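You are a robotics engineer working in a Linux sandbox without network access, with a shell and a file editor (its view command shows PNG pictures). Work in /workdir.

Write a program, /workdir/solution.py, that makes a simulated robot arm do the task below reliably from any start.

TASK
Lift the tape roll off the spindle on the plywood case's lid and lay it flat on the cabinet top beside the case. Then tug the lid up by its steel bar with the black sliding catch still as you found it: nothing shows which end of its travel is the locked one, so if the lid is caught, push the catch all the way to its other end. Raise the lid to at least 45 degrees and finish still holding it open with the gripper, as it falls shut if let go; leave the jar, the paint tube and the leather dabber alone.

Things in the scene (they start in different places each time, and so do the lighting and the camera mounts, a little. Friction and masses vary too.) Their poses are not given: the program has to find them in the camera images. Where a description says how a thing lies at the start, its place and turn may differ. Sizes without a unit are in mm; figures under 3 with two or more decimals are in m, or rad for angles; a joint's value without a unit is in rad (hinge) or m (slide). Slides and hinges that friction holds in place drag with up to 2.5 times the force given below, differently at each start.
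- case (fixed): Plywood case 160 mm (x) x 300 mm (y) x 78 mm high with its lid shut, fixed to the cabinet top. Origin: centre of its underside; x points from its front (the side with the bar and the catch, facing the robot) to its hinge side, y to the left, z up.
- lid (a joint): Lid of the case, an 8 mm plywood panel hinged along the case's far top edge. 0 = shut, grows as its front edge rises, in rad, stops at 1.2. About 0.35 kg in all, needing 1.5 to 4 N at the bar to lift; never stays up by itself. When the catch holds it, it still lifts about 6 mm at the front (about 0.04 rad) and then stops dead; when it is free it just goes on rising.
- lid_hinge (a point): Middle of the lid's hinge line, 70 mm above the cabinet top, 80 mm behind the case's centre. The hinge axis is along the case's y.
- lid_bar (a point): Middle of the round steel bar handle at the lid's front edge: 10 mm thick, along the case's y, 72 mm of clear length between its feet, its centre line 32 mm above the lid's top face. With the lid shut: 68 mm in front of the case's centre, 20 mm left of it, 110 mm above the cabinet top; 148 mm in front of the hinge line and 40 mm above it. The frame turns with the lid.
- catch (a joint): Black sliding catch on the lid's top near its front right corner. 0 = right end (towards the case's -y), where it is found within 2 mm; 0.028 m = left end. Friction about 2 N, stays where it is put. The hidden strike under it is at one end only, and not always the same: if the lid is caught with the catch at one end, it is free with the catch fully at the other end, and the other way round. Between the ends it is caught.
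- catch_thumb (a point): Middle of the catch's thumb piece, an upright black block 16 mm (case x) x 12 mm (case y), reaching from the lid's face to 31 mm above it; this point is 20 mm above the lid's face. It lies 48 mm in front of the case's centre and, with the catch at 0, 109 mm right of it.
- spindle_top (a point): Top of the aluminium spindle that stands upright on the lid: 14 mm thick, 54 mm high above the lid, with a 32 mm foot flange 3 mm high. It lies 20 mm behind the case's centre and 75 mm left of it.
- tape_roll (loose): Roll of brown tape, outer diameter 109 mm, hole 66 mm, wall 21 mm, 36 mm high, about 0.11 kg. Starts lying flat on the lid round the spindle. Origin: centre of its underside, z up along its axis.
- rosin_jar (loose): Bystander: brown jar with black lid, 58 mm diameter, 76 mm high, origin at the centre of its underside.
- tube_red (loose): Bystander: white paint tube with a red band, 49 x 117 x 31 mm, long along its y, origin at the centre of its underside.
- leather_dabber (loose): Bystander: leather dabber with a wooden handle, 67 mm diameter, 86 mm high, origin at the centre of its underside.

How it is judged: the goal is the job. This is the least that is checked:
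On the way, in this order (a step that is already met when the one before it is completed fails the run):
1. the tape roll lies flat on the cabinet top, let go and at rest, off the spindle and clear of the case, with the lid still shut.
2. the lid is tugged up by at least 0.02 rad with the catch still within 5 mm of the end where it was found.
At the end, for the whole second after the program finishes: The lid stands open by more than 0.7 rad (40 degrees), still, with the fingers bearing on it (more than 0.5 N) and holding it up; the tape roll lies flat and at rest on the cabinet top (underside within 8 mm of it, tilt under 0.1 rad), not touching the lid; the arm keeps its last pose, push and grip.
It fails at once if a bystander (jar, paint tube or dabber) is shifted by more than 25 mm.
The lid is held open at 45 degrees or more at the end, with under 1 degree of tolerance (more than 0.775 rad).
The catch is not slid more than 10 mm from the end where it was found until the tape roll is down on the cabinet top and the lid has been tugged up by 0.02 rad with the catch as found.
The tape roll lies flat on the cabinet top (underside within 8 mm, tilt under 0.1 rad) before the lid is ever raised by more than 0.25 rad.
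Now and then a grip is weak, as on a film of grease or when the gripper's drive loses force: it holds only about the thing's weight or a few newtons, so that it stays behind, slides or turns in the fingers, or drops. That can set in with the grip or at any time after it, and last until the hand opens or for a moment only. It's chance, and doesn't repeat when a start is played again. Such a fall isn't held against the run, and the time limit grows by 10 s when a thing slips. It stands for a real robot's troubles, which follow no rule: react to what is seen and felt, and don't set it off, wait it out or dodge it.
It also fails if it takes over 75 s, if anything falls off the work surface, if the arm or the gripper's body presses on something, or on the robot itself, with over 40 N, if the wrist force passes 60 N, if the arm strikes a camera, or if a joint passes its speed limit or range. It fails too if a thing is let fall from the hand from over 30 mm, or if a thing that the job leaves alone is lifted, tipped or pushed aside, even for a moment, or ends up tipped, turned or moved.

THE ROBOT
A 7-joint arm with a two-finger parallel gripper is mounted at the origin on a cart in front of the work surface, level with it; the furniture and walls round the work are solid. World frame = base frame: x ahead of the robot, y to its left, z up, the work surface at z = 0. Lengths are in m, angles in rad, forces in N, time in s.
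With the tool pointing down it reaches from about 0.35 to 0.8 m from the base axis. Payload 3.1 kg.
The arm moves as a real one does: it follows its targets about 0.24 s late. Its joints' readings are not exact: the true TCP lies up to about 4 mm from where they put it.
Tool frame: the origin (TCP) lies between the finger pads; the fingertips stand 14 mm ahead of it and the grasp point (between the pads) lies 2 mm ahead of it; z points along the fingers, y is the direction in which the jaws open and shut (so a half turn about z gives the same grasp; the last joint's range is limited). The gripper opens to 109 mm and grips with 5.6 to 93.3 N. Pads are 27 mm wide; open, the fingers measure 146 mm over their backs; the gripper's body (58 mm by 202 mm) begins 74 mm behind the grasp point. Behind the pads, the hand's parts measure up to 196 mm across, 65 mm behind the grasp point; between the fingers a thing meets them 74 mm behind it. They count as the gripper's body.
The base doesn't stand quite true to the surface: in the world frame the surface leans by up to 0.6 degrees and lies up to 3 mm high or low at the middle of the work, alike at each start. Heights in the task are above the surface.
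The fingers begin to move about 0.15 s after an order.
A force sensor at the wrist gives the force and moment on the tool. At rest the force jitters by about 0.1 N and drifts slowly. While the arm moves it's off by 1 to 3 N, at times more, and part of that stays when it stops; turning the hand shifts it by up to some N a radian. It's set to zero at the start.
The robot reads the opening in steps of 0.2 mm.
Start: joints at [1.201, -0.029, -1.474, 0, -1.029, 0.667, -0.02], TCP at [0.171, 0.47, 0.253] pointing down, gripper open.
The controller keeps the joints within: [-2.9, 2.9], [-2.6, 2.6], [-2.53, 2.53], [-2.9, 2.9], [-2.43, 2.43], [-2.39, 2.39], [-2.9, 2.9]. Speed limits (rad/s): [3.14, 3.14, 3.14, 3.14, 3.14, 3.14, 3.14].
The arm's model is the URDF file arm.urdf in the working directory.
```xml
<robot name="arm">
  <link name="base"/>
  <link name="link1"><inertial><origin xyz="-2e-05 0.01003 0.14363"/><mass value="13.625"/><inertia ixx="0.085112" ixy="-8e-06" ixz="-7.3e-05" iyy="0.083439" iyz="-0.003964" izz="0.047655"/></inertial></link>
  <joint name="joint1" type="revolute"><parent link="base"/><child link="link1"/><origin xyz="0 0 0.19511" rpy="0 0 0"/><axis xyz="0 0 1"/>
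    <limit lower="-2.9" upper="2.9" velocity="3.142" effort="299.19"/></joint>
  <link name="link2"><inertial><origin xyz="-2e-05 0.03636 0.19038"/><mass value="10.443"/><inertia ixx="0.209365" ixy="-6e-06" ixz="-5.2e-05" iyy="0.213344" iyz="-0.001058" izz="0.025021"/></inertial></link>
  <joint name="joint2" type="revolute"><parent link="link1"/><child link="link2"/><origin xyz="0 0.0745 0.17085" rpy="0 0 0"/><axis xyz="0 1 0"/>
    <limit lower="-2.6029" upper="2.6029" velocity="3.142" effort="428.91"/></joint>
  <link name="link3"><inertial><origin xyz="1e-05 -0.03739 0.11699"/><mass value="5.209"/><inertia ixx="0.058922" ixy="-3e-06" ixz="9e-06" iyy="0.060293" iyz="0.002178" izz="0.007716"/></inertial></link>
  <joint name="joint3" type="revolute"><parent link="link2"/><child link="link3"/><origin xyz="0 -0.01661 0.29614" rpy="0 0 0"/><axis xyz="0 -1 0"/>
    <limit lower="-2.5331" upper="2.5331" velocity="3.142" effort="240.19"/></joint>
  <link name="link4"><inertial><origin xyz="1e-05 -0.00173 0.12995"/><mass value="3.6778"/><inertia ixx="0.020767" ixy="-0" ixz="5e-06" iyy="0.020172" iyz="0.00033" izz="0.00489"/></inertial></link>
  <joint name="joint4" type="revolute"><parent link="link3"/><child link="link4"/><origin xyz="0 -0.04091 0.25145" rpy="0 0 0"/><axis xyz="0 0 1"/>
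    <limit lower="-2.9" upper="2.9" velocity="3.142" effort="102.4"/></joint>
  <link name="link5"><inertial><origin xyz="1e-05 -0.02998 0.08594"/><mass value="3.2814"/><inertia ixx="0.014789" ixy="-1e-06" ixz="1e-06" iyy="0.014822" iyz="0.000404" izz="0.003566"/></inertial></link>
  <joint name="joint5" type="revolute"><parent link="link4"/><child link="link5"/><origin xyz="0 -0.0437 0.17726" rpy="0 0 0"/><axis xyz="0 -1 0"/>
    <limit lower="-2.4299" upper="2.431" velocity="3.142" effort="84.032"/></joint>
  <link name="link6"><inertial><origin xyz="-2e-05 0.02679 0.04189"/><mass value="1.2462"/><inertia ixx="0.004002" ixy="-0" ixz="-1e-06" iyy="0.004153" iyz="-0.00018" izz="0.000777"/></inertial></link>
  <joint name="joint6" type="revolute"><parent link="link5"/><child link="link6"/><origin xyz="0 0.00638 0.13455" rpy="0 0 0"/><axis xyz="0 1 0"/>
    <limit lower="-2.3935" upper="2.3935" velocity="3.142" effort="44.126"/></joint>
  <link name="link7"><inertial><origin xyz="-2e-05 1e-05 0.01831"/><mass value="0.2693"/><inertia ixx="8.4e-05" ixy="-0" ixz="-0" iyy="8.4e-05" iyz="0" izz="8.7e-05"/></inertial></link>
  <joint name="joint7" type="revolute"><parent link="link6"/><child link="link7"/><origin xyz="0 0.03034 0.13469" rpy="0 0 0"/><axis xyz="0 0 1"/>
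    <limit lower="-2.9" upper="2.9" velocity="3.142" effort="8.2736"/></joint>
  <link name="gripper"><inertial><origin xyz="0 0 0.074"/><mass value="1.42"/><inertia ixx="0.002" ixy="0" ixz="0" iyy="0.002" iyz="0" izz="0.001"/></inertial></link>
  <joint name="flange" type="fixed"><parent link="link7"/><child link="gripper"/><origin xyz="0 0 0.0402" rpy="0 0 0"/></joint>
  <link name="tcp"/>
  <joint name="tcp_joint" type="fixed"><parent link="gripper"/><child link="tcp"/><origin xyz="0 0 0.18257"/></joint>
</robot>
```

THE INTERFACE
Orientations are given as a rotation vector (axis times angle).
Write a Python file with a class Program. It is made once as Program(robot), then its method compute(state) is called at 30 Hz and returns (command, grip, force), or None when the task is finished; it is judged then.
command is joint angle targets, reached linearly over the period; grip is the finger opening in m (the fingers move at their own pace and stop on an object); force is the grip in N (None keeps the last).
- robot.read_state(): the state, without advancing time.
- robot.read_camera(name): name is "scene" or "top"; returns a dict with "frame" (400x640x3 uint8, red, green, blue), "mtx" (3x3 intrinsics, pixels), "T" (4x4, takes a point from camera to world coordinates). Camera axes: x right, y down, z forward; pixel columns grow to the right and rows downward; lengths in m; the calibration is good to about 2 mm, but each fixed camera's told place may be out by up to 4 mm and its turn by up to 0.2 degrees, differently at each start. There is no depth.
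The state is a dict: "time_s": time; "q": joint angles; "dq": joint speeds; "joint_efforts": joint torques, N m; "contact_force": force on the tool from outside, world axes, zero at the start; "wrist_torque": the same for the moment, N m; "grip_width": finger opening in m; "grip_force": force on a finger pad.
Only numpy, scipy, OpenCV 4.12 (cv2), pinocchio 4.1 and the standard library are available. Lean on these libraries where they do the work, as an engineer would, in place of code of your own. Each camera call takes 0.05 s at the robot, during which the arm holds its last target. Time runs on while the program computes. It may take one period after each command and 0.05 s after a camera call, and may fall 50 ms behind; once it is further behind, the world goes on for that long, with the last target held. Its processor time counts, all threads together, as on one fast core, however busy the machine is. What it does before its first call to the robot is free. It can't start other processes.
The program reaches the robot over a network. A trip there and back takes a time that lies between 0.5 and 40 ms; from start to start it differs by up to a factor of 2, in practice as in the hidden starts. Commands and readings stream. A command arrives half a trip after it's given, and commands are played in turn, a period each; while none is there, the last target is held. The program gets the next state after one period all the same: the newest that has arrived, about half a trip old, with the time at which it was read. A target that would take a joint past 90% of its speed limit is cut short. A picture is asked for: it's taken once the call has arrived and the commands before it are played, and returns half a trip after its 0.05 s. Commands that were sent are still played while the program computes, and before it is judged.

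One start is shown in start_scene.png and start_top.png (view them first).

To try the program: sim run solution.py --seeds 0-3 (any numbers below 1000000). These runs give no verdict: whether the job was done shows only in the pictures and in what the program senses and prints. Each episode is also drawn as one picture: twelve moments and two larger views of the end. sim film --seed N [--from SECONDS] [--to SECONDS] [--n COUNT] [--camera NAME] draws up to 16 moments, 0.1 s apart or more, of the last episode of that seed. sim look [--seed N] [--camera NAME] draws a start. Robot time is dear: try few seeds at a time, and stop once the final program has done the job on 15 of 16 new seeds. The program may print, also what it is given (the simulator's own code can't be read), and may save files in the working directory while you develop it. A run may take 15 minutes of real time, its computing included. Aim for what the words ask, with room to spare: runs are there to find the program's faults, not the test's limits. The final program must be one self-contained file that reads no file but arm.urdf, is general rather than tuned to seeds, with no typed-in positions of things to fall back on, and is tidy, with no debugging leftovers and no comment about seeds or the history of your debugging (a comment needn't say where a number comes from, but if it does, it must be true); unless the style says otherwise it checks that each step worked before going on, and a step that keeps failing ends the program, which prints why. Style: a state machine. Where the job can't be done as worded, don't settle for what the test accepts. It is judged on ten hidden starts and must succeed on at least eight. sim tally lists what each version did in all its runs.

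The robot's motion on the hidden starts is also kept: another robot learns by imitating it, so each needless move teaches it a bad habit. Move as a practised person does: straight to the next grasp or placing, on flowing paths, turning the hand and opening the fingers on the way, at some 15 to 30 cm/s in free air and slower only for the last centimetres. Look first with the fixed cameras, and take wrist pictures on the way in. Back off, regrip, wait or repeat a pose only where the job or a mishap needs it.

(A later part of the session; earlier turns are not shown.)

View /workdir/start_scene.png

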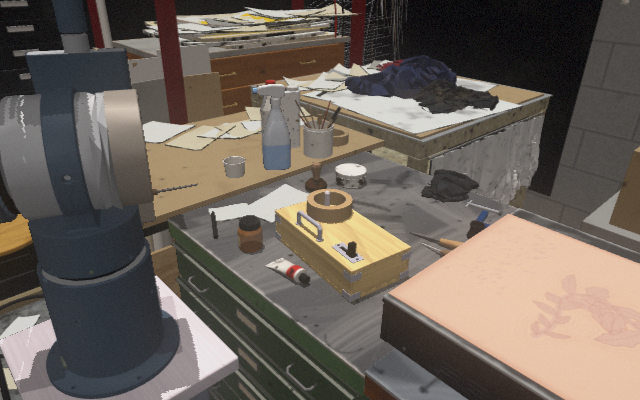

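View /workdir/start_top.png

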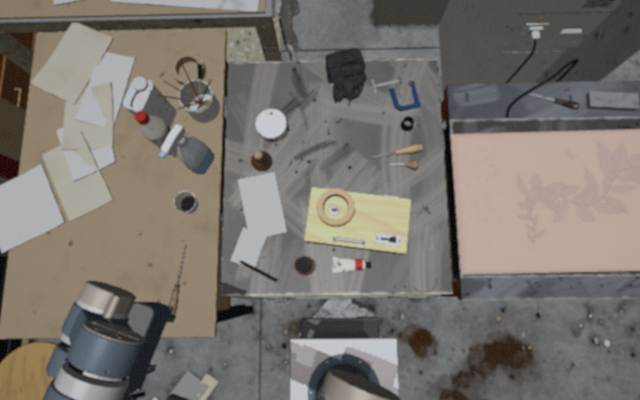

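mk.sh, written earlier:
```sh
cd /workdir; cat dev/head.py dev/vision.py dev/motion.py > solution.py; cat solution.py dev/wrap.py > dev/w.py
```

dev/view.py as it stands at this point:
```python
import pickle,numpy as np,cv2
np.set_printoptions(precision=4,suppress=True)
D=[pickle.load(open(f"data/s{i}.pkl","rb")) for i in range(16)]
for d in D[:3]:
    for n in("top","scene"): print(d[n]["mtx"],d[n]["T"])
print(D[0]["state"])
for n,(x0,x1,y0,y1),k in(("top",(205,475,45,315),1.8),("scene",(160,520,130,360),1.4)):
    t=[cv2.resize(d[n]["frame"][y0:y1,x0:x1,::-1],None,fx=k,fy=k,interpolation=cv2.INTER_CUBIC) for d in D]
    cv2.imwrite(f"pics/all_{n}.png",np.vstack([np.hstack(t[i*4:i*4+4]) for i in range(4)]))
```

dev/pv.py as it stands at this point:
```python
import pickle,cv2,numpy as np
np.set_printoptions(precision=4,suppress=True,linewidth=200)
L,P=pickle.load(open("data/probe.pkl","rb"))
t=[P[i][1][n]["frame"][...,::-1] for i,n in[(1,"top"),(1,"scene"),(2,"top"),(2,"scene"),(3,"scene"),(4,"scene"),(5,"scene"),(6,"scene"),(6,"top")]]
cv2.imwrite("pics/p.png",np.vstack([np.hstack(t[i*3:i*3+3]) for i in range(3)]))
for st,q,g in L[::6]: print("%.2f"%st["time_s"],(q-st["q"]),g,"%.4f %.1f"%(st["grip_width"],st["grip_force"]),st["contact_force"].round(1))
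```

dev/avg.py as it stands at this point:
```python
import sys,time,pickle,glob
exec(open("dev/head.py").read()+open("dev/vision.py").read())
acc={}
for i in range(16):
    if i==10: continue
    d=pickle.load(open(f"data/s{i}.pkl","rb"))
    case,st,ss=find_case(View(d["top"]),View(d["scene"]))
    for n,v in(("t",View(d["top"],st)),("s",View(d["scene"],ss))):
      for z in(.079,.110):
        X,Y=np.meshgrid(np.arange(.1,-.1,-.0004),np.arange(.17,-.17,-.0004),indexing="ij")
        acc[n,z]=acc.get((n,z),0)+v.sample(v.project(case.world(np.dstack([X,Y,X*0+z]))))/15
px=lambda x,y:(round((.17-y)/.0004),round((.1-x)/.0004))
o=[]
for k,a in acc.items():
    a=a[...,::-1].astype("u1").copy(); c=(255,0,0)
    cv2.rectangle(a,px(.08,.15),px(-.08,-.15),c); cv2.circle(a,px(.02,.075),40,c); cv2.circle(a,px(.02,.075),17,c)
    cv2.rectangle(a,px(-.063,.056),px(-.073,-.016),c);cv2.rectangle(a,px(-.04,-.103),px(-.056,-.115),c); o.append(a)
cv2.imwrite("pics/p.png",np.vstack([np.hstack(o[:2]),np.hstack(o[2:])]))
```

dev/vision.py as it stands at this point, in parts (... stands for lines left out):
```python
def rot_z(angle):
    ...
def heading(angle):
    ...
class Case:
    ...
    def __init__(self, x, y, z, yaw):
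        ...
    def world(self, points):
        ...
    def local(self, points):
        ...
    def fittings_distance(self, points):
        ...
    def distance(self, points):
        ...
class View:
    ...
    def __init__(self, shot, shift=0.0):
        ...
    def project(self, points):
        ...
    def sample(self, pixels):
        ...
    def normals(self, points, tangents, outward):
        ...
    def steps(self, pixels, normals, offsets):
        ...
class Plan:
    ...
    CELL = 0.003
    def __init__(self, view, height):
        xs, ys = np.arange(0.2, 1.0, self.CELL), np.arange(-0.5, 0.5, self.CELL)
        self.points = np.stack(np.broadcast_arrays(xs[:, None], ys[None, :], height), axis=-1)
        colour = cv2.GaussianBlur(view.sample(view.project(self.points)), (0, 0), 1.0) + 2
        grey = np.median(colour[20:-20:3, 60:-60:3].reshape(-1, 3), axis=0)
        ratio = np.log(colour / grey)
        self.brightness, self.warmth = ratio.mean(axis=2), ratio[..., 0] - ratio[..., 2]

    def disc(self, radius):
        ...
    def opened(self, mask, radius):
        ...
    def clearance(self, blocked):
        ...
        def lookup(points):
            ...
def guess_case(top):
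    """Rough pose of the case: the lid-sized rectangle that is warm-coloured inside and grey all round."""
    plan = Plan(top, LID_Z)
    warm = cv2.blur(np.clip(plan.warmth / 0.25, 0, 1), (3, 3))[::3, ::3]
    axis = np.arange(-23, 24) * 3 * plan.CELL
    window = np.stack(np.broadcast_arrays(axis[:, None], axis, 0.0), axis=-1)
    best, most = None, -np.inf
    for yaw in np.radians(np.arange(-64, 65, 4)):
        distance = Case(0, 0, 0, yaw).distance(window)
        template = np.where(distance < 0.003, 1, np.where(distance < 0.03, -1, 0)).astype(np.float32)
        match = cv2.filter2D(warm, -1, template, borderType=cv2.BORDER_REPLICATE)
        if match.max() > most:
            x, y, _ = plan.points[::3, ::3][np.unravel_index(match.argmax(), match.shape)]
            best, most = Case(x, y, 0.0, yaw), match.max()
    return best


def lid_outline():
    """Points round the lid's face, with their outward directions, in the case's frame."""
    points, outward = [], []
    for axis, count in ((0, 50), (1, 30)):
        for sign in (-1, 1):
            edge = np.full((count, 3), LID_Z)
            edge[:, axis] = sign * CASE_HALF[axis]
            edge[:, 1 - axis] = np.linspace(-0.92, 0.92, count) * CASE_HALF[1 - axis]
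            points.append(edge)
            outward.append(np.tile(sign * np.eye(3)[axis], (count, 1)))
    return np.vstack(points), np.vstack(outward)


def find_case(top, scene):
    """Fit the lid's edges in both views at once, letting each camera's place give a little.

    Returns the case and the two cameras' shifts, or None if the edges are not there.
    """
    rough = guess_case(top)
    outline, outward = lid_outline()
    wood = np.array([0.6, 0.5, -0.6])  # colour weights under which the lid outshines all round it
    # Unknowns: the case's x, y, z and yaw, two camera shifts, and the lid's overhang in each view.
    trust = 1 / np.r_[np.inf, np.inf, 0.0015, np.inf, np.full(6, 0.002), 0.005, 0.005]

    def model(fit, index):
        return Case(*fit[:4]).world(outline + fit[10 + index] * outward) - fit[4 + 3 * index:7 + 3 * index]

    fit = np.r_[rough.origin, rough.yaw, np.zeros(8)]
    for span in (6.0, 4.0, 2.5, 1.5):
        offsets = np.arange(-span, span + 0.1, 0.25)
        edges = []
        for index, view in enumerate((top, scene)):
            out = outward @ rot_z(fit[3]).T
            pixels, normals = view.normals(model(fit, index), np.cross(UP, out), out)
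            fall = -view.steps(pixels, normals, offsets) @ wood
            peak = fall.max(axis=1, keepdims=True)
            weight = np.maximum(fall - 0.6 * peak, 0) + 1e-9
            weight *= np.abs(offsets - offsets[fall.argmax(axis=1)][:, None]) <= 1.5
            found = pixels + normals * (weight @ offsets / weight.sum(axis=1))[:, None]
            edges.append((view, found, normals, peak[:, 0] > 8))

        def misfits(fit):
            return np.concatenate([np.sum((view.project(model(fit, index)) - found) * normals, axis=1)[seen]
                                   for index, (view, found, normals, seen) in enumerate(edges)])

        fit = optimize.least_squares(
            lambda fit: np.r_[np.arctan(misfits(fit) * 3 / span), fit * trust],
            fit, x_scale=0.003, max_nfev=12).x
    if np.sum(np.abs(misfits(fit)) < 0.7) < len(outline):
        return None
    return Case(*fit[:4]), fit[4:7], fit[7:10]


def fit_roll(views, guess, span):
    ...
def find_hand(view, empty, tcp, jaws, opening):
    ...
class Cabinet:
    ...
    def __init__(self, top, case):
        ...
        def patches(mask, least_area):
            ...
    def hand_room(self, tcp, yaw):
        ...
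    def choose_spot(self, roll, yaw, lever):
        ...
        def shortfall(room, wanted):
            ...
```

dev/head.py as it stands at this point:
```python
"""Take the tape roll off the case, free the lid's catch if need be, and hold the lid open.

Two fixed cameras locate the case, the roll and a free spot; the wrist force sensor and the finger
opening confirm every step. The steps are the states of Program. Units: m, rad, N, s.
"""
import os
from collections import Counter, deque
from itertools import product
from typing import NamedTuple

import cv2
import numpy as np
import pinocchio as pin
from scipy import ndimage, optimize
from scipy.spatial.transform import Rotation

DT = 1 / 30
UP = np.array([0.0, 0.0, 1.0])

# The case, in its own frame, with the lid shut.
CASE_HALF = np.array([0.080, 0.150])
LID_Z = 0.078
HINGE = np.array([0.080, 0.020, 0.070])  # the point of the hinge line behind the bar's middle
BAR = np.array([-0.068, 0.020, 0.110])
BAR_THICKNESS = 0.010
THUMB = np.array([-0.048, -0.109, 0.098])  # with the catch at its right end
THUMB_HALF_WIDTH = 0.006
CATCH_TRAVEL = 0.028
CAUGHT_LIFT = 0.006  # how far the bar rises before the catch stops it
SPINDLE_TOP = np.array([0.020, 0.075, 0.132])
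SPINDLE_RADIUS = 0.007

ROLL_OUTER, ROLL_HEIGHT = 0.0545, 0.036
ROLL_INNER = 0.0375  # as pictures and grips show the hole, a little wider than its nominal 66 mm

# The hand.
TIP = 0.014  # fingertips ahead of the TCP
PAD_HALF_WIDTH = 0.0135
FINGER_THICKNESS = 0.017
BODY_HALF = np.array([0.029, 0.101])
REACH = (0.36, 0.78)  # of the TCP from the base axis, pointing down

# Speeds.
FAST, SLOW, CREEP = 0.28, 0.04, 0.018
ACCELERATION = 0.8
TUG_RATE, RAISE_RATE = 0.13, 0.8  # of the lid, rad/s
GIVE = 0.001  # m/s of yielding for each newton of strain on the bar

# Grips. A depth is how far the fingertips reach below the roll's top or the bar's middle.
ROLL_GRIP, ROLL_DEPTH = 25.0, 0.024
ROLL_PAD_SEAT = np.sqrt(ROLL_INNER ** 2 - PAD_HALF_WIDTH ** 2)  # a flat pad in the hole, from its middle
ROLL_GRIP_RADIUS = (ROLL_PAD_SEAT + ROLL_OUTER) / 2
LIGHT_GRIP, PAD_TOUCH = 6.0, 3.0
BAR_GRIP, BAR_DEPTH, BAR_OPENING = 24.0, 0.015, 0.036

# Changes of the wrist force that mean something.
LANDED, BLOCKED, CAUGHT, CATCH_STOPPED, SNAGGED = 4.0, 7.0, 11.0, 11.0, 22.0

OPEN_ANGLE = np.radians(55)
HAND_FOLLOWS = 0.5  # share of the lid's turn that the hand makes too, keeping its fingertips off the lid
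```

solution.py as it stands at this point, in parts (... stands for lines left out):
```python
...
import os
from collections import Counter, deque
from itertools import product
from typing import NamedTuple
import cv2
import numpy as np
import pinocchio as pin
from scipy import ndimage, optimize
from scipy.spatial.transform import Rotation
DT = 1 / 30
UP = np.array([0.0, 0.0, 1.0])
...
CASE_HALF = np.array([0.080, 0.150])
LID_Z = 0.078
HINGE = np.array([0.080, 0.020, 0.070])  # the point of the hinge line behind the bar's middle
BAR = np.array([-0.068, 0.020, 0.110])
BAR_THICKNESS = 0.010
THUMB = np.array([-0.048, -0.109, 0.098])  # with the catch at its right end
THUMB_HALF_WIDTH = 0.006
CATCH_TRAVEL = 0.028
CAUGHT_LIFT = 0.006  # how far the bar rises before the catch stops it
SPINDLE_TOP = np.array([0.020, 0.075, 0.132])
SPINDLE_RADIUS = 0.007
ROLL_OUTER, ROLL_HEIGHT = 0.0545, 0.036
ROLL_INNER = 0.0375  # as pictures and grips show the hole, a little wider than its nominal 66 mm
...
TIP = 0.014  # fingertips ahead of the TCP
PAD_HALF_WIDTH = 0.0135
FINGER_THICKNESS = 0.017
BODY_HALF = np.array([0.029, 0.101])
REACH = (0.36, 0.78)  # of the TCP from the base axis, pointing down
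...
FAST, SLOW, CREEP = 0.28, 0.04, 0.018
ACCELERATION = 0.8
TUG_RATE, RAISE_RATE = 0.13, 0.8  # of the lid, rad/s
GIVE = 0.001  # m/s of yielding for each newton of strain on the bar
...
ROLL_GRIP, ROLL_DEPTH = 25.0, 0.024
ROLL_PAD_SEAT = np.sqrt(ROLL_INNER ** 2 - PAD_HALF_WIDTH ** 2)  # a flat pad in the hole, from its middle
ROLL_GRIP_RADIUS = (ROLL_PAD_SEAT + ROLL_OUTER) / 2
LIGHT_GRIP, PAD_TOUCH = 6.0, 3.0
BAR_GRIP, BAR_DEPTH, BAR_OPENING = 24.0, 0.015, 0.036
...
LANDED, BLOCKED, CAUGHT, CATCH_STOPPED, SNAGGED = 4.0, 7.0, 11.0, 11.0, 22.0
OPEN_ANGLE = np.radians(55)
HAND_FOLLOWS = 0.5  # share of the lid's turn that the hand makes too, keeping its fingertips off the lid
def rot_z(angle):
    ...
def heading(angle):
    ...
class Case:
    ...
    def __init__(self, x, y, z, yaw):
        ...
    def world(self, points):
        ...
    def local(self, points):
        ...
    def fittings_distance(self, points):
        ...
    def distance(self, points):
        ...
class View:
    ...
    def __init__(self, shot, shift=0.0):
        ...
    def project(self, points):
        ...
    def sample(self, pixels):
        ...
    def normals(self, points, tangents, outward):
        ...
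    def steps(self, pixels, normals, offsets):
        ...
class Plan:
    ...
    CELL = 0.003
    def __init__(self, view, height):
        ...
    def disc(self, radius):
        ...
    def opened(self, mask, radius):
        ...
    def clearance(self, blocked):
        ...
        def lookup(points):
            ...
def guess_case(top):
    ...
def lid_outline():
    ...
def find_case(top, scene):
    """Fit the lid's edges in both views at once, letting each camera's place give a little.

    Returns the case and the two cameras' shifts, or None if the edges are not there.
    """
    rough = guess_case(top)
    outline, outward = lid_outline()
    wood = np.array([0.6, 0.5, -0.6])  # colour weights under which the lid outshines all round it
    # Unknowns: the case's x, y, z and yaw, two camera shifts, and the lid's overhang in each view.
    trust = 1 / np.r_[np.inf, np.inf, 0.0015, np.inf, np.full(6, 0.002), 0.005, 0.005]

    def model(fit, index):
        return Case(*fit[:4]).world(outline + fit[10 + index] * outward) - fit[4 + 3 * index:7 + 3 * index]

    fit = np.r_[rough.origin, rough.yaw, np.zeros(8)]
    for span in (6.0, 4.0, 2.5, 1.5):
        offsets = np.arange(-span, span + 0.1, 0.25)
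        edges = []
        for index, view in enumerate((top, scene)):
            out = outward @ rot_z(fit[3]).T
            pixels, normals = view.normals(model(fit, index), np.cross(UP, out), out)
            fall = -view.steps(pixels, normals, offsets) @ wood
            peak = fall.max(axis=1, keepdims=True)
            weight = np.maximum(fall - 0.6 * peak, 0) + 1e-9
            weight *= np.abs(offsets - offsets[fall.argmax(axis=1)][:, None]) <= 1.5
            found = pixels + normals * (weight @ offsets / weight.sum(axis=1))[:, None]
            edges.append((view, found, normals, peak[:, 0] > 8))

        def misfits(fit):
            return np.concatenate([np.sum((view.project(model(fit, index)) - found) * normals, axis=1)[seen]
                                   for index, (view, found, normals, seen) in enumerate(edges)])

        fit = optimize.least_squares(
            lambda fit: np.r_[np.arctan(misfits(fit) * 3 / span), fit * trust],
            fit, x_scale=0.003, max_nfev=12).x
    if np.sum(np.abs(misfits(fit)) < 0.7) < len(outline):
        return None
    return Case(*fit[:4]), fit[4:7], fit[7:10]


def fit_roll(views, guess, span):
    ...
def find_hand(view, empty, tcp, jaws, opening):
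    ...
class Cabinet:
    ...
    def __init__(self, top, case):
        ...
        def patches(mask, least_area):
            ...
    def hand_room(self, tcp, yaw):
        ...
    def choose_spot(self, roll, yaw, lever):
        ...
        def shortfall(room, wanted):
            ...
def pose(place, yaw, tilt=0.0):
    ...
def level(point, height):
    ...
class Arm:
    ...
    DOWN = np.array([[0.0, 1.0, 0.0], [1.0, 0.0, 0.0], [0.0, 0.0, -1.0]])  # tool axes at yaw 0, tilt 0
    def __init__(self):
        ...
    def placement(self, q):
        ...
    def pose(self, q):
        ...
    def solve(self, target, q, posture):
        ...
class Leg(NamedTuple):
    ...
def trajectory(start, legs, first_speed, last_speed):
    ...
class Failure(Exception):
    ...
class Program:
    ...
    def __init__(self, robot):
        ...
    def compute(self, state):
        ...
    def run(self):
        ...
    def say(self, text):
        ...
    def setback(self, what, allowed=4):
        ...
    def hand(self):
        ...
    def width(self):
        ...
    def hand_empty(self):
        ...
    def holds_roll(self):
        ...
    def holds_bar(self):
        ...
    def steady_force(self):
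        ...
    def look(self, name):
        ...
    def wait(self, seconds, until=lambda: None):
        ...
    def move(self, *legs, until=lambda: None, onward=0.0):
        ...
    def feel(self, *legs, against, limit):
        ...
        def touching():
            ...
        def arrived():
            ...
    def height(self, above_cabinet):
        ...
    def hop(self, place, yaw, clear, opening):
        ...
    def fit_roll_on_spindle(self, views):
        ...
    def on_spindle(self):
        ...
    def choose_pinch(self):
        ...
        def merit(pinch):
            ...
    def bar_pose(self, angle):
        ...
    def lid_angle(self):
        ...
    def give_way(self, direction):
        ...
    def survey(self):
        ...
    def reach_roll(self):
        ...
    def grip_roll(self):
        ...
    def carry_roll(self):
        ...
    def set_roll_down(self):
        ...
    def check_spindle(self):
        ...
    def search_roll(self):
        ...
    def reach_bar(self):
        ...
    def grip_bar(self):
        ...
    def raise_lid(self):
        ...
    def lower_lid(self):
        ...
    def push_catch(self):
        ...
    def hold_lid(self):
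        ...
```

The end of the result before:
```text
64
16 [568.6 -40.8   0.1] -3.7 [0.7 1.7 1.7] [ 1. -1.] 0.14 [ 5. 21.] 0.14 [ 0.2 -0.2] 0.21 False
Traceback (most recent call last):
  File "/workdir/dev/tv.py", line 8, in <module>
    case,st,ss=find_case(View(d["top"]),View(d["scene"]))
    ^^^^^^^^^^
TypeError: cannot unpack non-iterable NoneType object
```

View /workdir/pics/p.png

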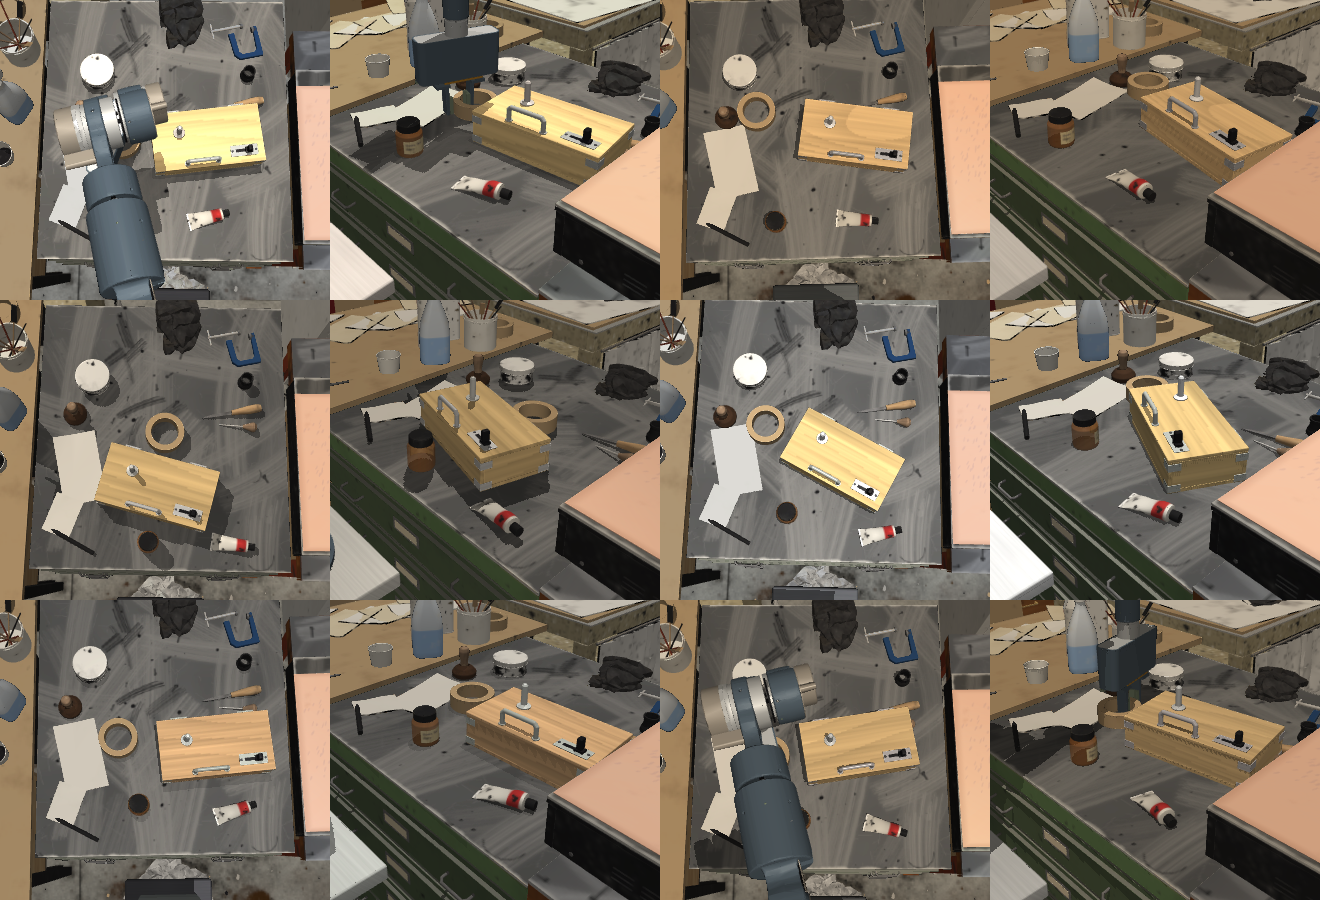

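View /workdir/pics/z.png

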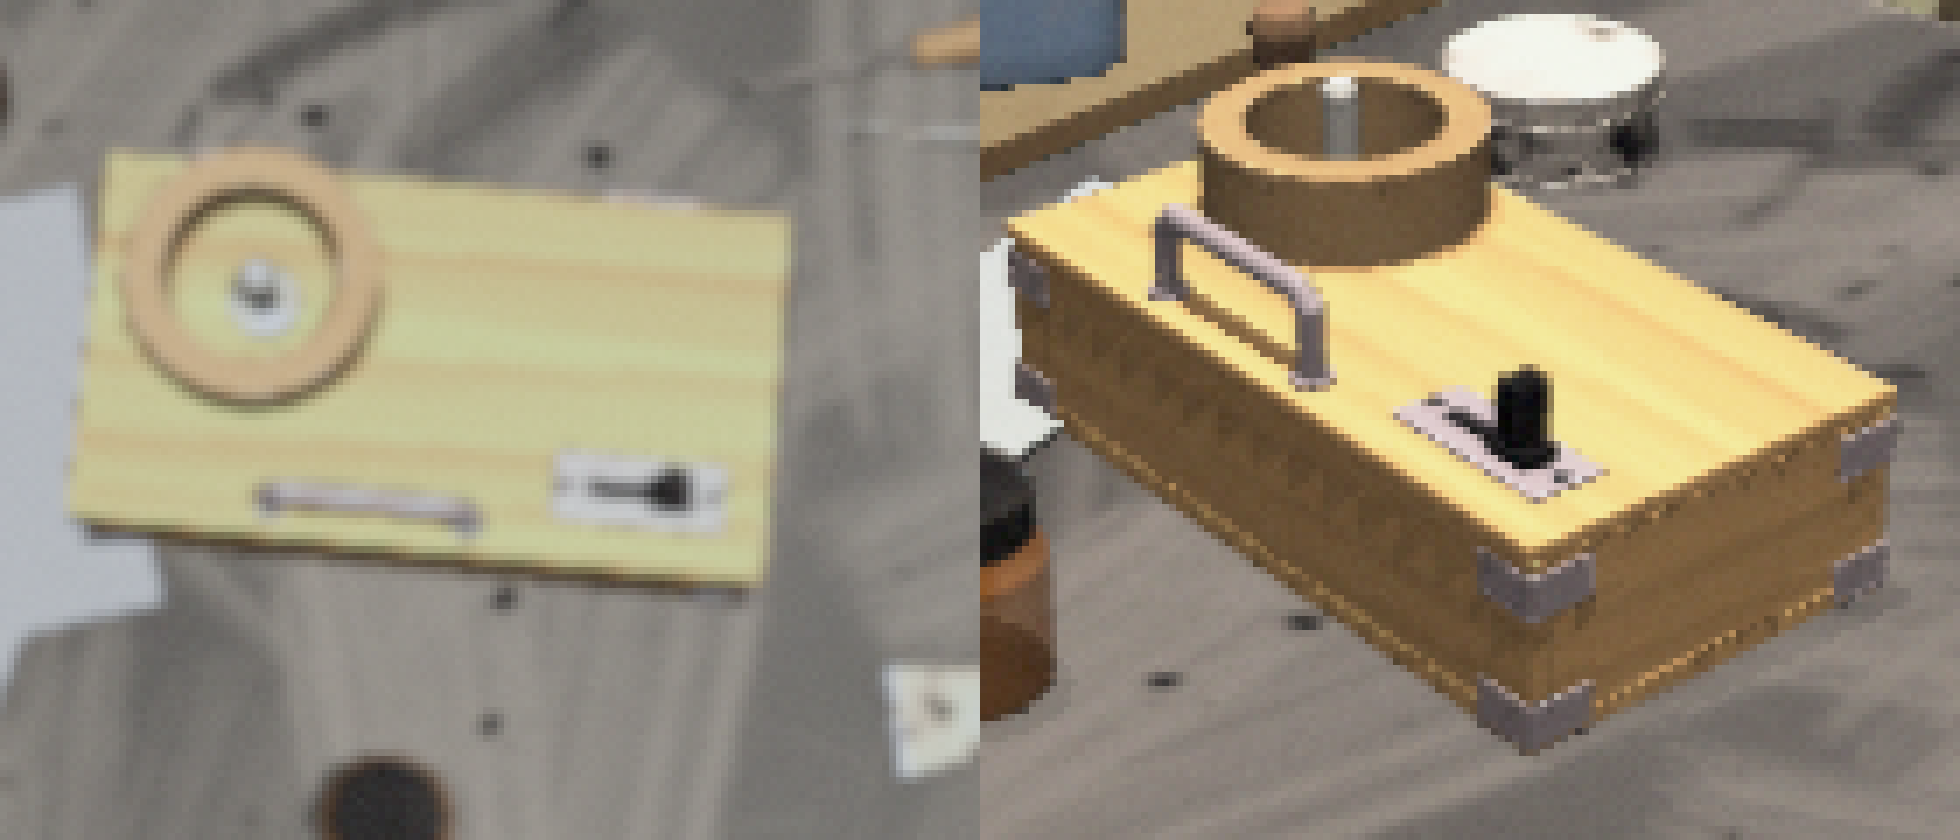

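```bash
cd /workdir; cat > dev/tc.py <<'E'
import sys,time,pickle,glob
exec(open("solution.py").read().replace("    if np.sum(np.abs(misfits(fit)) < 0.7) <","    print(np.sum(np.abs(misfits(fit)) < 0.7),(fit[[0,1,2,4,5,6,10,11]]*1e3).round(1),np.degrees([fit[3],rough.yaw]).round(1),((fit[:2]-rough.origin[:2])*1e3).round())\n    if np.sum(np.abs(misfits(fit)) < 0.7) <"))
cv2.setNumThreads(1); t=[];np.set_printoptions(suppress=True,linewidth=200)
for i in range(16,48):
    d=pickle.load(open(f"data/s{i}.pkl","rb")); print(i,end=" ")
    r=find_case(View(d["top"]),View(d["scene"]))
    if r is None or i==16: t.append(cv2.resize(np.hstack([d["top"]["frame"][60:310,200:480,::-1],d["scene"]["frame"][110:360,200:500,::-1]]),None,fx=2.6,fy=2.6))
cv2.imwrite("pics/p.png",np.vstack(t))
E
OPENBLAS_NUM_THREADS=1 python dev/tc.py
```

View /workdir/pics/p.png

```text
16 262 [568.6 -40.8   0.1   0.7   1.7   1.7   2.7   2.2] [-3.7 -4. ] [-0.  0.]
17 50 [435.1 526.6  -1.   -1.9   0.1  -0.3  12.3  -2.4] [0.2 0. ] [-8. 28.]
18 291 [621.5 -58.3  -1.    1.6   0.7   2.4   2.9   2.6] [2.3 4. ] [8. 1.]
19 295 [585.4 -71.2  -1.6  -1.3   2.5   0.2   3.3   2.2] [4.8 4. ] [-2.  6.]
20 277 [611.9 -81.7  -1.2   3.8  -1.    3.6   3.    2.9] [-6.7 -8. ] [ 7. -5.]
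21 276 [615.4  74.6  -0.9  -1.    1.    2.1   3.3   2.7] [-14.9 -16. ] [ 1. -1.]
22 201 [611.6 -93.8   0.6   2.9  -0.7   0.7   9.3   4.7] [-7.8 -8. ] [ 7. 10.]
23 291 [610.9 -80.3  -0.9   0.3   1.    1.6   2.8   2.3] [-4.5 -4. ] [ 6. -3.]
24 281 [567.1 -27.8   0.1   2.9  -1.1   2.2   3.1   2.1] [-13.1 -12. ] [ 7. -5.]
25 292 [619.5 -40.7  -0.1   2.6   0.9   3.2   2.9   2.3] [1. 0.] [6. 0.]
26 286 [529.5  -5.5  -0.6   0.5   2.8   2.3   2.7   2. ] [0.2 0. ] [ 6. -1.]
27 287 [602.4 -43.2   0.7  -0.4   5.    1.8   2.7   2.2] [3. 0.] [6. 7.]
28 254 [588.4 -81.8  -1.6   0.2   1.    1.5   2.8   1.9] [3.5 4. ] [1. 4.]
29 288 [598.3 -91.4  -1.9   0.4   1.    1.5   3.2   2.7] [7.1 8. ] [2. 4.]
30 275 [499.3 -63.4  -1.8   1.2  -0.6   1.7   2.6   2.3] [7.5 8. ] [ 2. -4.]
31 287 [569.6 -77.6  -1.7   1.    1.1   0.7   3.    1.9] [10.3  8. ] [ 1. -1.]
32 244 [ 617.3 -122.9    0.1    4.2   -0.8    1.7    2.9    2.1] [8.6 8. ] [12. -1.]
33 289 [618.3 -31.3  -0.1   2.4  -0.5   1.7   3.2   3.2] [2.4 4. ] [4. 1.]
34 284 [614.5 -28.   -1.1   0.4   1.6   2.3   2.9   2.7] [4. 4.] [0. 4.]
35 268 [618.  -50.1   1.2   1.    2.8  -0.    3.1   1.9] [3.5 4. ] [ 4. -0.]
36 254 [ 550.9 -130.8   -2.5    0.1    0.2    2.5    2.4    2.2] [7.4 8. ] [-0.  0.]
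37 268 [ 617.8 -105.5   -0.4    3.     1.1    2.7    2.7    2.3] [10.5 12. ] [ 4. -1.]
38 278 [591.6 -94.5   0.4   4.6  -0.2   3.    2.8   3.1] [4.2 4. ] [5. 0.]
39 292 [587.9 -38.   -0.7   2.1   1.5   2.8   2.7   2.1] [9.4 8. ] [10.  3.]
40 261 [617.  -75.7  -0.9   1.7  -3.5   1.4   3.    1.9] [-4.9 -8. ] [12. -8.]
41 289 [518.6   4.4  -1.2   0.5   1.1   2.5   2.4   2. ] [-9.3 -8. ] [4. 0.]
42 287 [574.6   5.   -1.3   1.5  -1.1   2.6   2.6   2.4] [-15.8 -16. ] [6. 1.]
43 279 [495.8  78.5   0.5   0.5   2.5   2.8   2.5   3.2] [2.2 4. ] [8. 2.]
44 274 [489.4 -40.7  -1.9   1.3  -0.2   2.9   3.3   1.5] [10.5 12. ] [1. 0.]
45 245 [ 496.  -126.    -1.    -0.4    0.7    1.7    2.5    1.3] [-15.4 -16. ] [-1. -4.]
46 258 [508.2  88.5  -0.1   4.5  -0.3   2.2   3.2   2.6] [14.4 16. ] [2. 3.]
47 273 [ 537.1 -129.7    0.4    1.     0.8    1.1    2.5    2.5] [-10.  -8.] [4. 1.]
```

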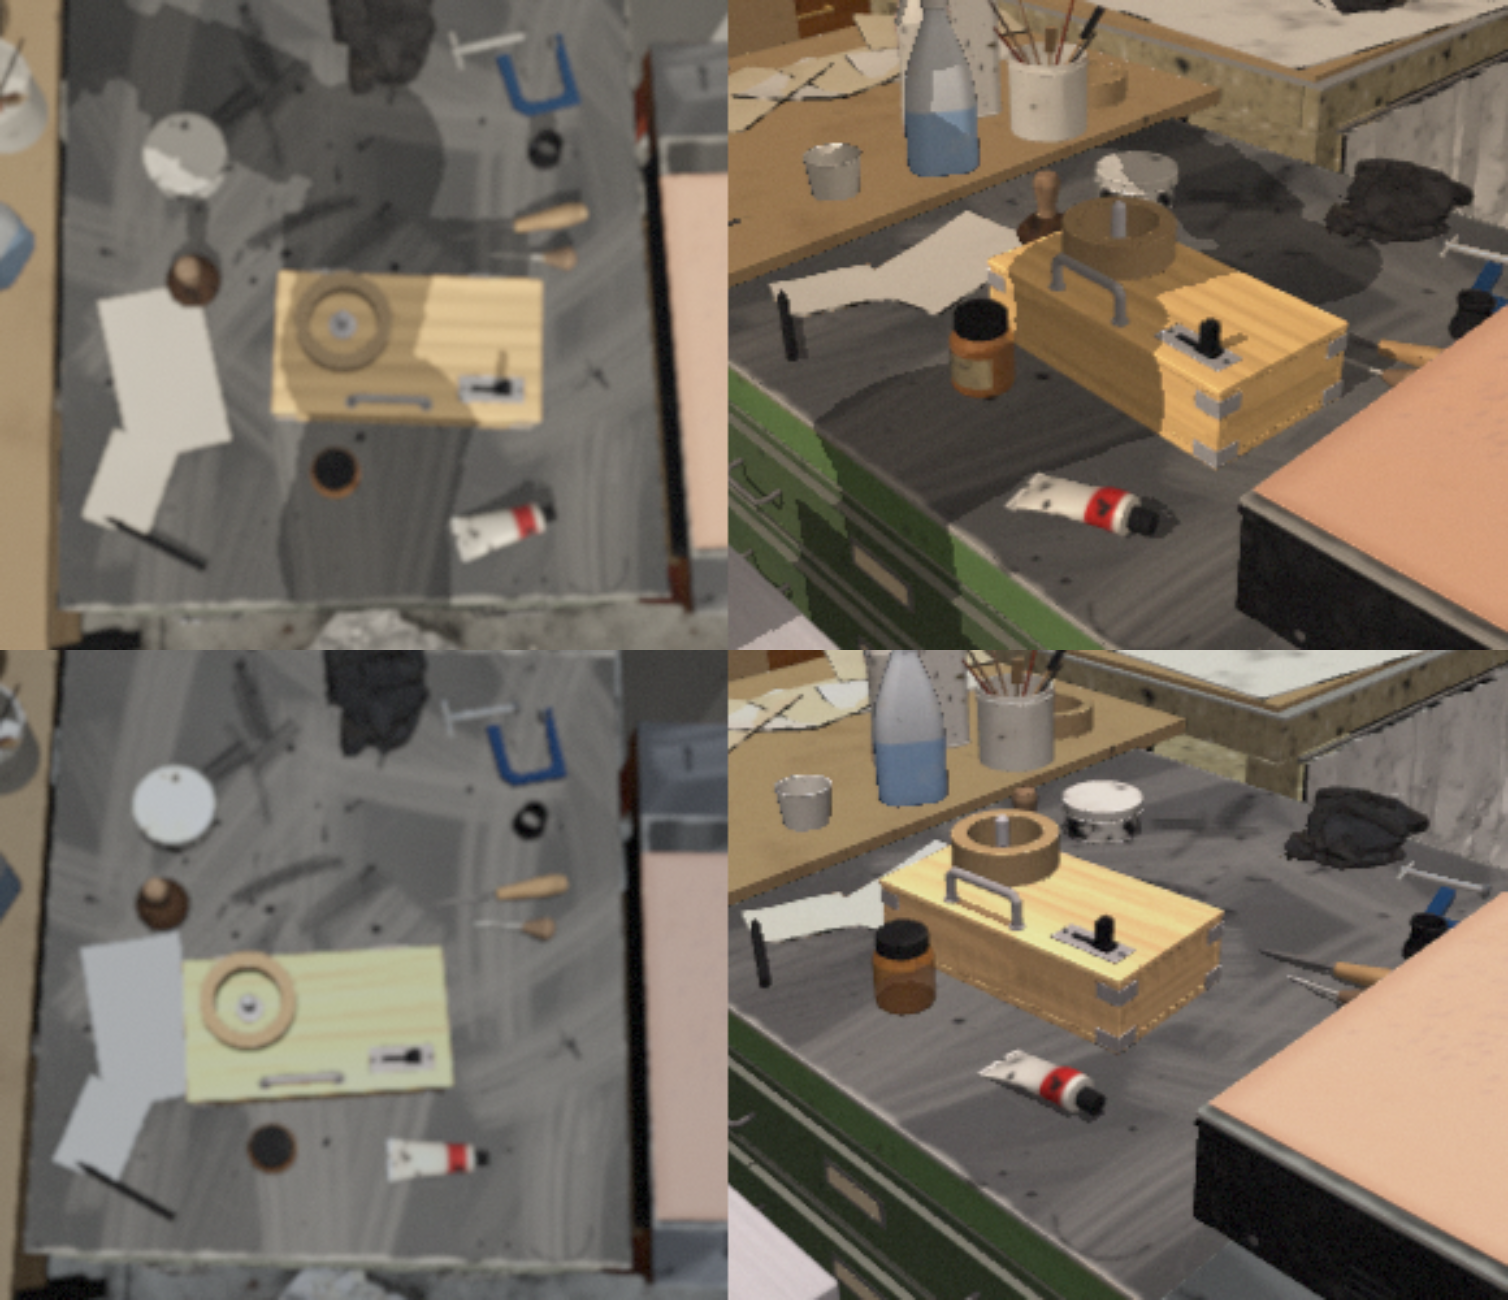

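```bash
cd /workdir; python - <<'E'
s=open("dev/vision.py").read()
def rep(a,b):
    global s
    assert a in s,a
    s=s.replace(a,b)
rep("ratio[..., 0] - ratio[..., 2]","ratio[..., :2].max(axis=2) - ratio[..., 2]")
rep("plan.warmth / 0.25","plan.warmth / 0.15")
rep("borderType=cv2.BORDER_REPLICATE)\n","borderType=cv2.BORDER_REPLICATE)\n        match[beyond_reach] = -np.inf\n")
rep("    best, most = None, -np.inf\n","""    centres = plan.points[::3, ::3]
    beyond_reach = (np.linalg.norm(centres[..., :2], axis=2) > REACH[1]) | (np.abs(centres[..., 1]) > 0.3)
    best, most = None, -np.inf
""")
rep("plan.points[::3, ::3][np.unravel","centres[np.unravel")
rep("""    # Unknowns: the case's x, y, z and yaw, two camera shifts, and the lid's overhang in each view.
    trust = 1 / np.r_[np.inf, np.inf, 0.0015, np.inf, np.full(6, 0.002), 0.005, 0.005]""","""    # Unknowns: the case's x, y, z and yaw, and the two cameras' shifts.
    trust = 1 / np.r_[np.inf, np.inf, 0.0015, np.inf, np.full(6, 0.002)]""")
rep("world(outline + fit[10 + index] * outward)","world(outline)")
rep("np.zeros(8)","np.zeros(6)")
rep("sign * CASE_HALF[axis]","sign * (CASE_HALF[axis] + LID_OVERHANG)")
open("dev/vision.py","w").write(s)
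h=open("dev/head.py").read().replace("LID_Z = 0.078\n","LID_Z = 0.078\nLID_OVERHANG = 0.0027  # all round, as the pictures show it\n");open("dev/head.py","w").write(h)
E
sh dev/mk.sh; sed -i 's/,10,11\]\]/]]/; s/range(16,48)/range(48)/; s/i==16/i==22/' dev/tc.py; OPENBLAS_NUM_THREADS=1 python dev/tc.py
```

View /workdir/pics/p.png

```text
0 292 [ 563.6 -119.2   -0.     1.3    1.8   -0.5] [2.2 4. ] [4. 3.]
1 283 [592.4  -2.9   0.1   3.4  -1.4  -0.1] [11.3 12. ] [5. 2.]
2 288 [579.6 -41.4   1.   -1.2   2.7  -3. ] [-13.3 -12. ] [ 2. -0.]
3 277 [499.7 -68.   -1.4   0.6   3.8   2.2] [-5. -4.] [ 3. -0.]
4 287 [623.   16.   -1.2   2.3   2.3   2.9] [-13.8 -16. ] [9. 3.]
5 266 [567.   49.9  -1.3   1.2   1.6   3.7] [-6.6 -8. ] [7. 1.]
6 281 [606.4  29.5  -0.2   1.3   3.2   2.3] [-2.5 -4. ] [1. 8.]
7 293 [490.8 -55.7  -2.1   0.5   1.9   1.9] [-7.9 -8. ] [3. 3.]
8 277 [491.3 -31.1  -0.4   1.4   1.6   3.2] [3.8 4. ] [3. 1.]
9 283 [615.7 -89.8   0.3  -1.6   2.3   1. ] [6.8 8. ] [2. 5.]
10 286 [ 618.5 -100.6    0.8    1.3    0.6    1.5] [ -9. -12.] [ 5. -6.]
11 248 [497.7  33.9  -1.9   3.6   3.7   0.8] [-14.8 -16. ] [10.  3.]
12 286 [561.3 -46.3  -1.6   2.9   0.5   0.9] [-27.8 -28. ] [10. -5.]
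13 285 [ 571.5 -118.5   -0.6    0.7    2.8    1. ] [4.7 4. ] [2. 4.]
14 283 [610.6 -77.    0.3   2.2   1.1  -0.3] [9.3 8. ] [6. 0.]
15 274 [ 571.5 -100.9   -2.1    3.1   -0.8    3.1] [-30.6 -32. ] [12. -6.]
16 264 [569.7 -40.   -0.3   1.7   2.6   1.6] [-3.7 -4. ] [1. 1.]
17 274 [545.   38.9   0.3  -0.2   3.    3.3] [5.1 4. ] [3. 8.]
18 290 [621.4 -58.2  -0.7   1.8   0.7   1.4] [2.3 4. ] [7. 1.]
19 289 [585.3 -70.6  -0.7  -0.5   2.7  -2.7] [4.8 4. ] [-2.  6.]
20 277 [611.1 -81.9  -0.5   3.7  -1.4   2.1] [-6.7 -8. ] [ 6. -5.]
21 276 [614.6  74.3   0.2  -0.8   0.8  -0.5] [-14.9 -16. ] [ 1. -2.]
22 196 [606.9 -99.1   0.7   5.2   0.2   3.1] [-7.8 -8. ] [ 2. -4.]
23 291 [611.7 -79.6  -1.    1.3   1.6   0.8] [-4.5 -4. ] [ 7. -3.]
24 281 [568.  -26.7   0.3   4.4  -0.1  -0.2] [-13.1 -12. ] [ 8. -4.]
25 293 [620.  -40.2  -0.    3.4   1.3   2.1] [1. 0.] [6. 1.]
26 285 [530.8  -4.3  -1.1   1.7   4.    1.9] [0.2 0. ] [7. 1.]
27 286 [603.3 -42.5   0.4   0.4   5.8   1.8] [3. 4.] [7. 7.]
28 242 [588.9 -82.1  -1.6   0.7   0.8   1. ] [3.5 4. ] [2. 4.]
29 287 [597.8 -91.3  -1.    0.7   0.8  -0.8] [7.1 4. ] [11. -5.]
30 273 [500.  -62.8  -2.2   1.8   0.    1.8] [7.5 8. ] [ 3. -4.]
31 267 [569.  -77.3  -0.9   0.9   1.1  -0.7] [10.2  8. ] [ 0. -0.]
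32 245 [ 617.9 -122.2    0.1    5.    -0.2    0.8] [8.6 8. ] [ 4. -0.]
33 288 [616.7 -32.1   1.2   1.7  -1.5  -0.6] [2.4 4. ] [ 3. -0.]
34 283 [614.1 -28.1  -0.7   0.4   1.5   1.3] [4. 4.] [0. 4.]
35 266 [618.7 -49.    1.6   2.4   3.7  -2.5] [3.4 4. ] [5. 1.]
36 255 [ 551.6 -130.8   -3.2    0.4    0.4    3.7] [7.4 8. ] [1. 0.]
37 268 [ 618.5 -104.9   -0.6    3.7    1.7    2.4] [10.5 12. ] [ 5. -1.]
38 279 [590.8 -95.    0.9   4.   -0.8   2.6] [4.2 4. ] [ 4. -0.]
39 287 [588.6 -37.3  -1.    2.8   2.2   2.8] [9.4 8. ] [11.  4.]
40 257 [618.3 -74.4  -1.1   3.5  -2.4  -0.4] [-4.9 -8. ] [13. -6.]
41 291 [520.5   5.9  -2.5   1.9   2.6   3.7] [-9.4 -8. ] [6. 2.]
42 288 [575.3   5.5  -1.7   2.   -0.5   2.8] [-15.8 -16. ] [6. 2.]
43 268 [494.9  77.6   0.8  -0.4   1.4   3.2] [2.2 4. ] [-2.  2.]
44 271 [490.7 -38.9  -1.6   3.1   1.3  -0.1] [10.4 12. ] [3. 2.]
45 246 [ 499.3 -123.6   -2.8    2.5    3.3    1.7] [-15.4 -16. ] [ 2. -2.]
46 259 [507.8  88.2   0.6   4.6  -0.3   0.4] [14.5 16. ] [2. 3.]
47 270 [ 537.9 -129.4   -0.3    1.4    1.4    2.2] [-10.  -8.] [5. 2.]
```

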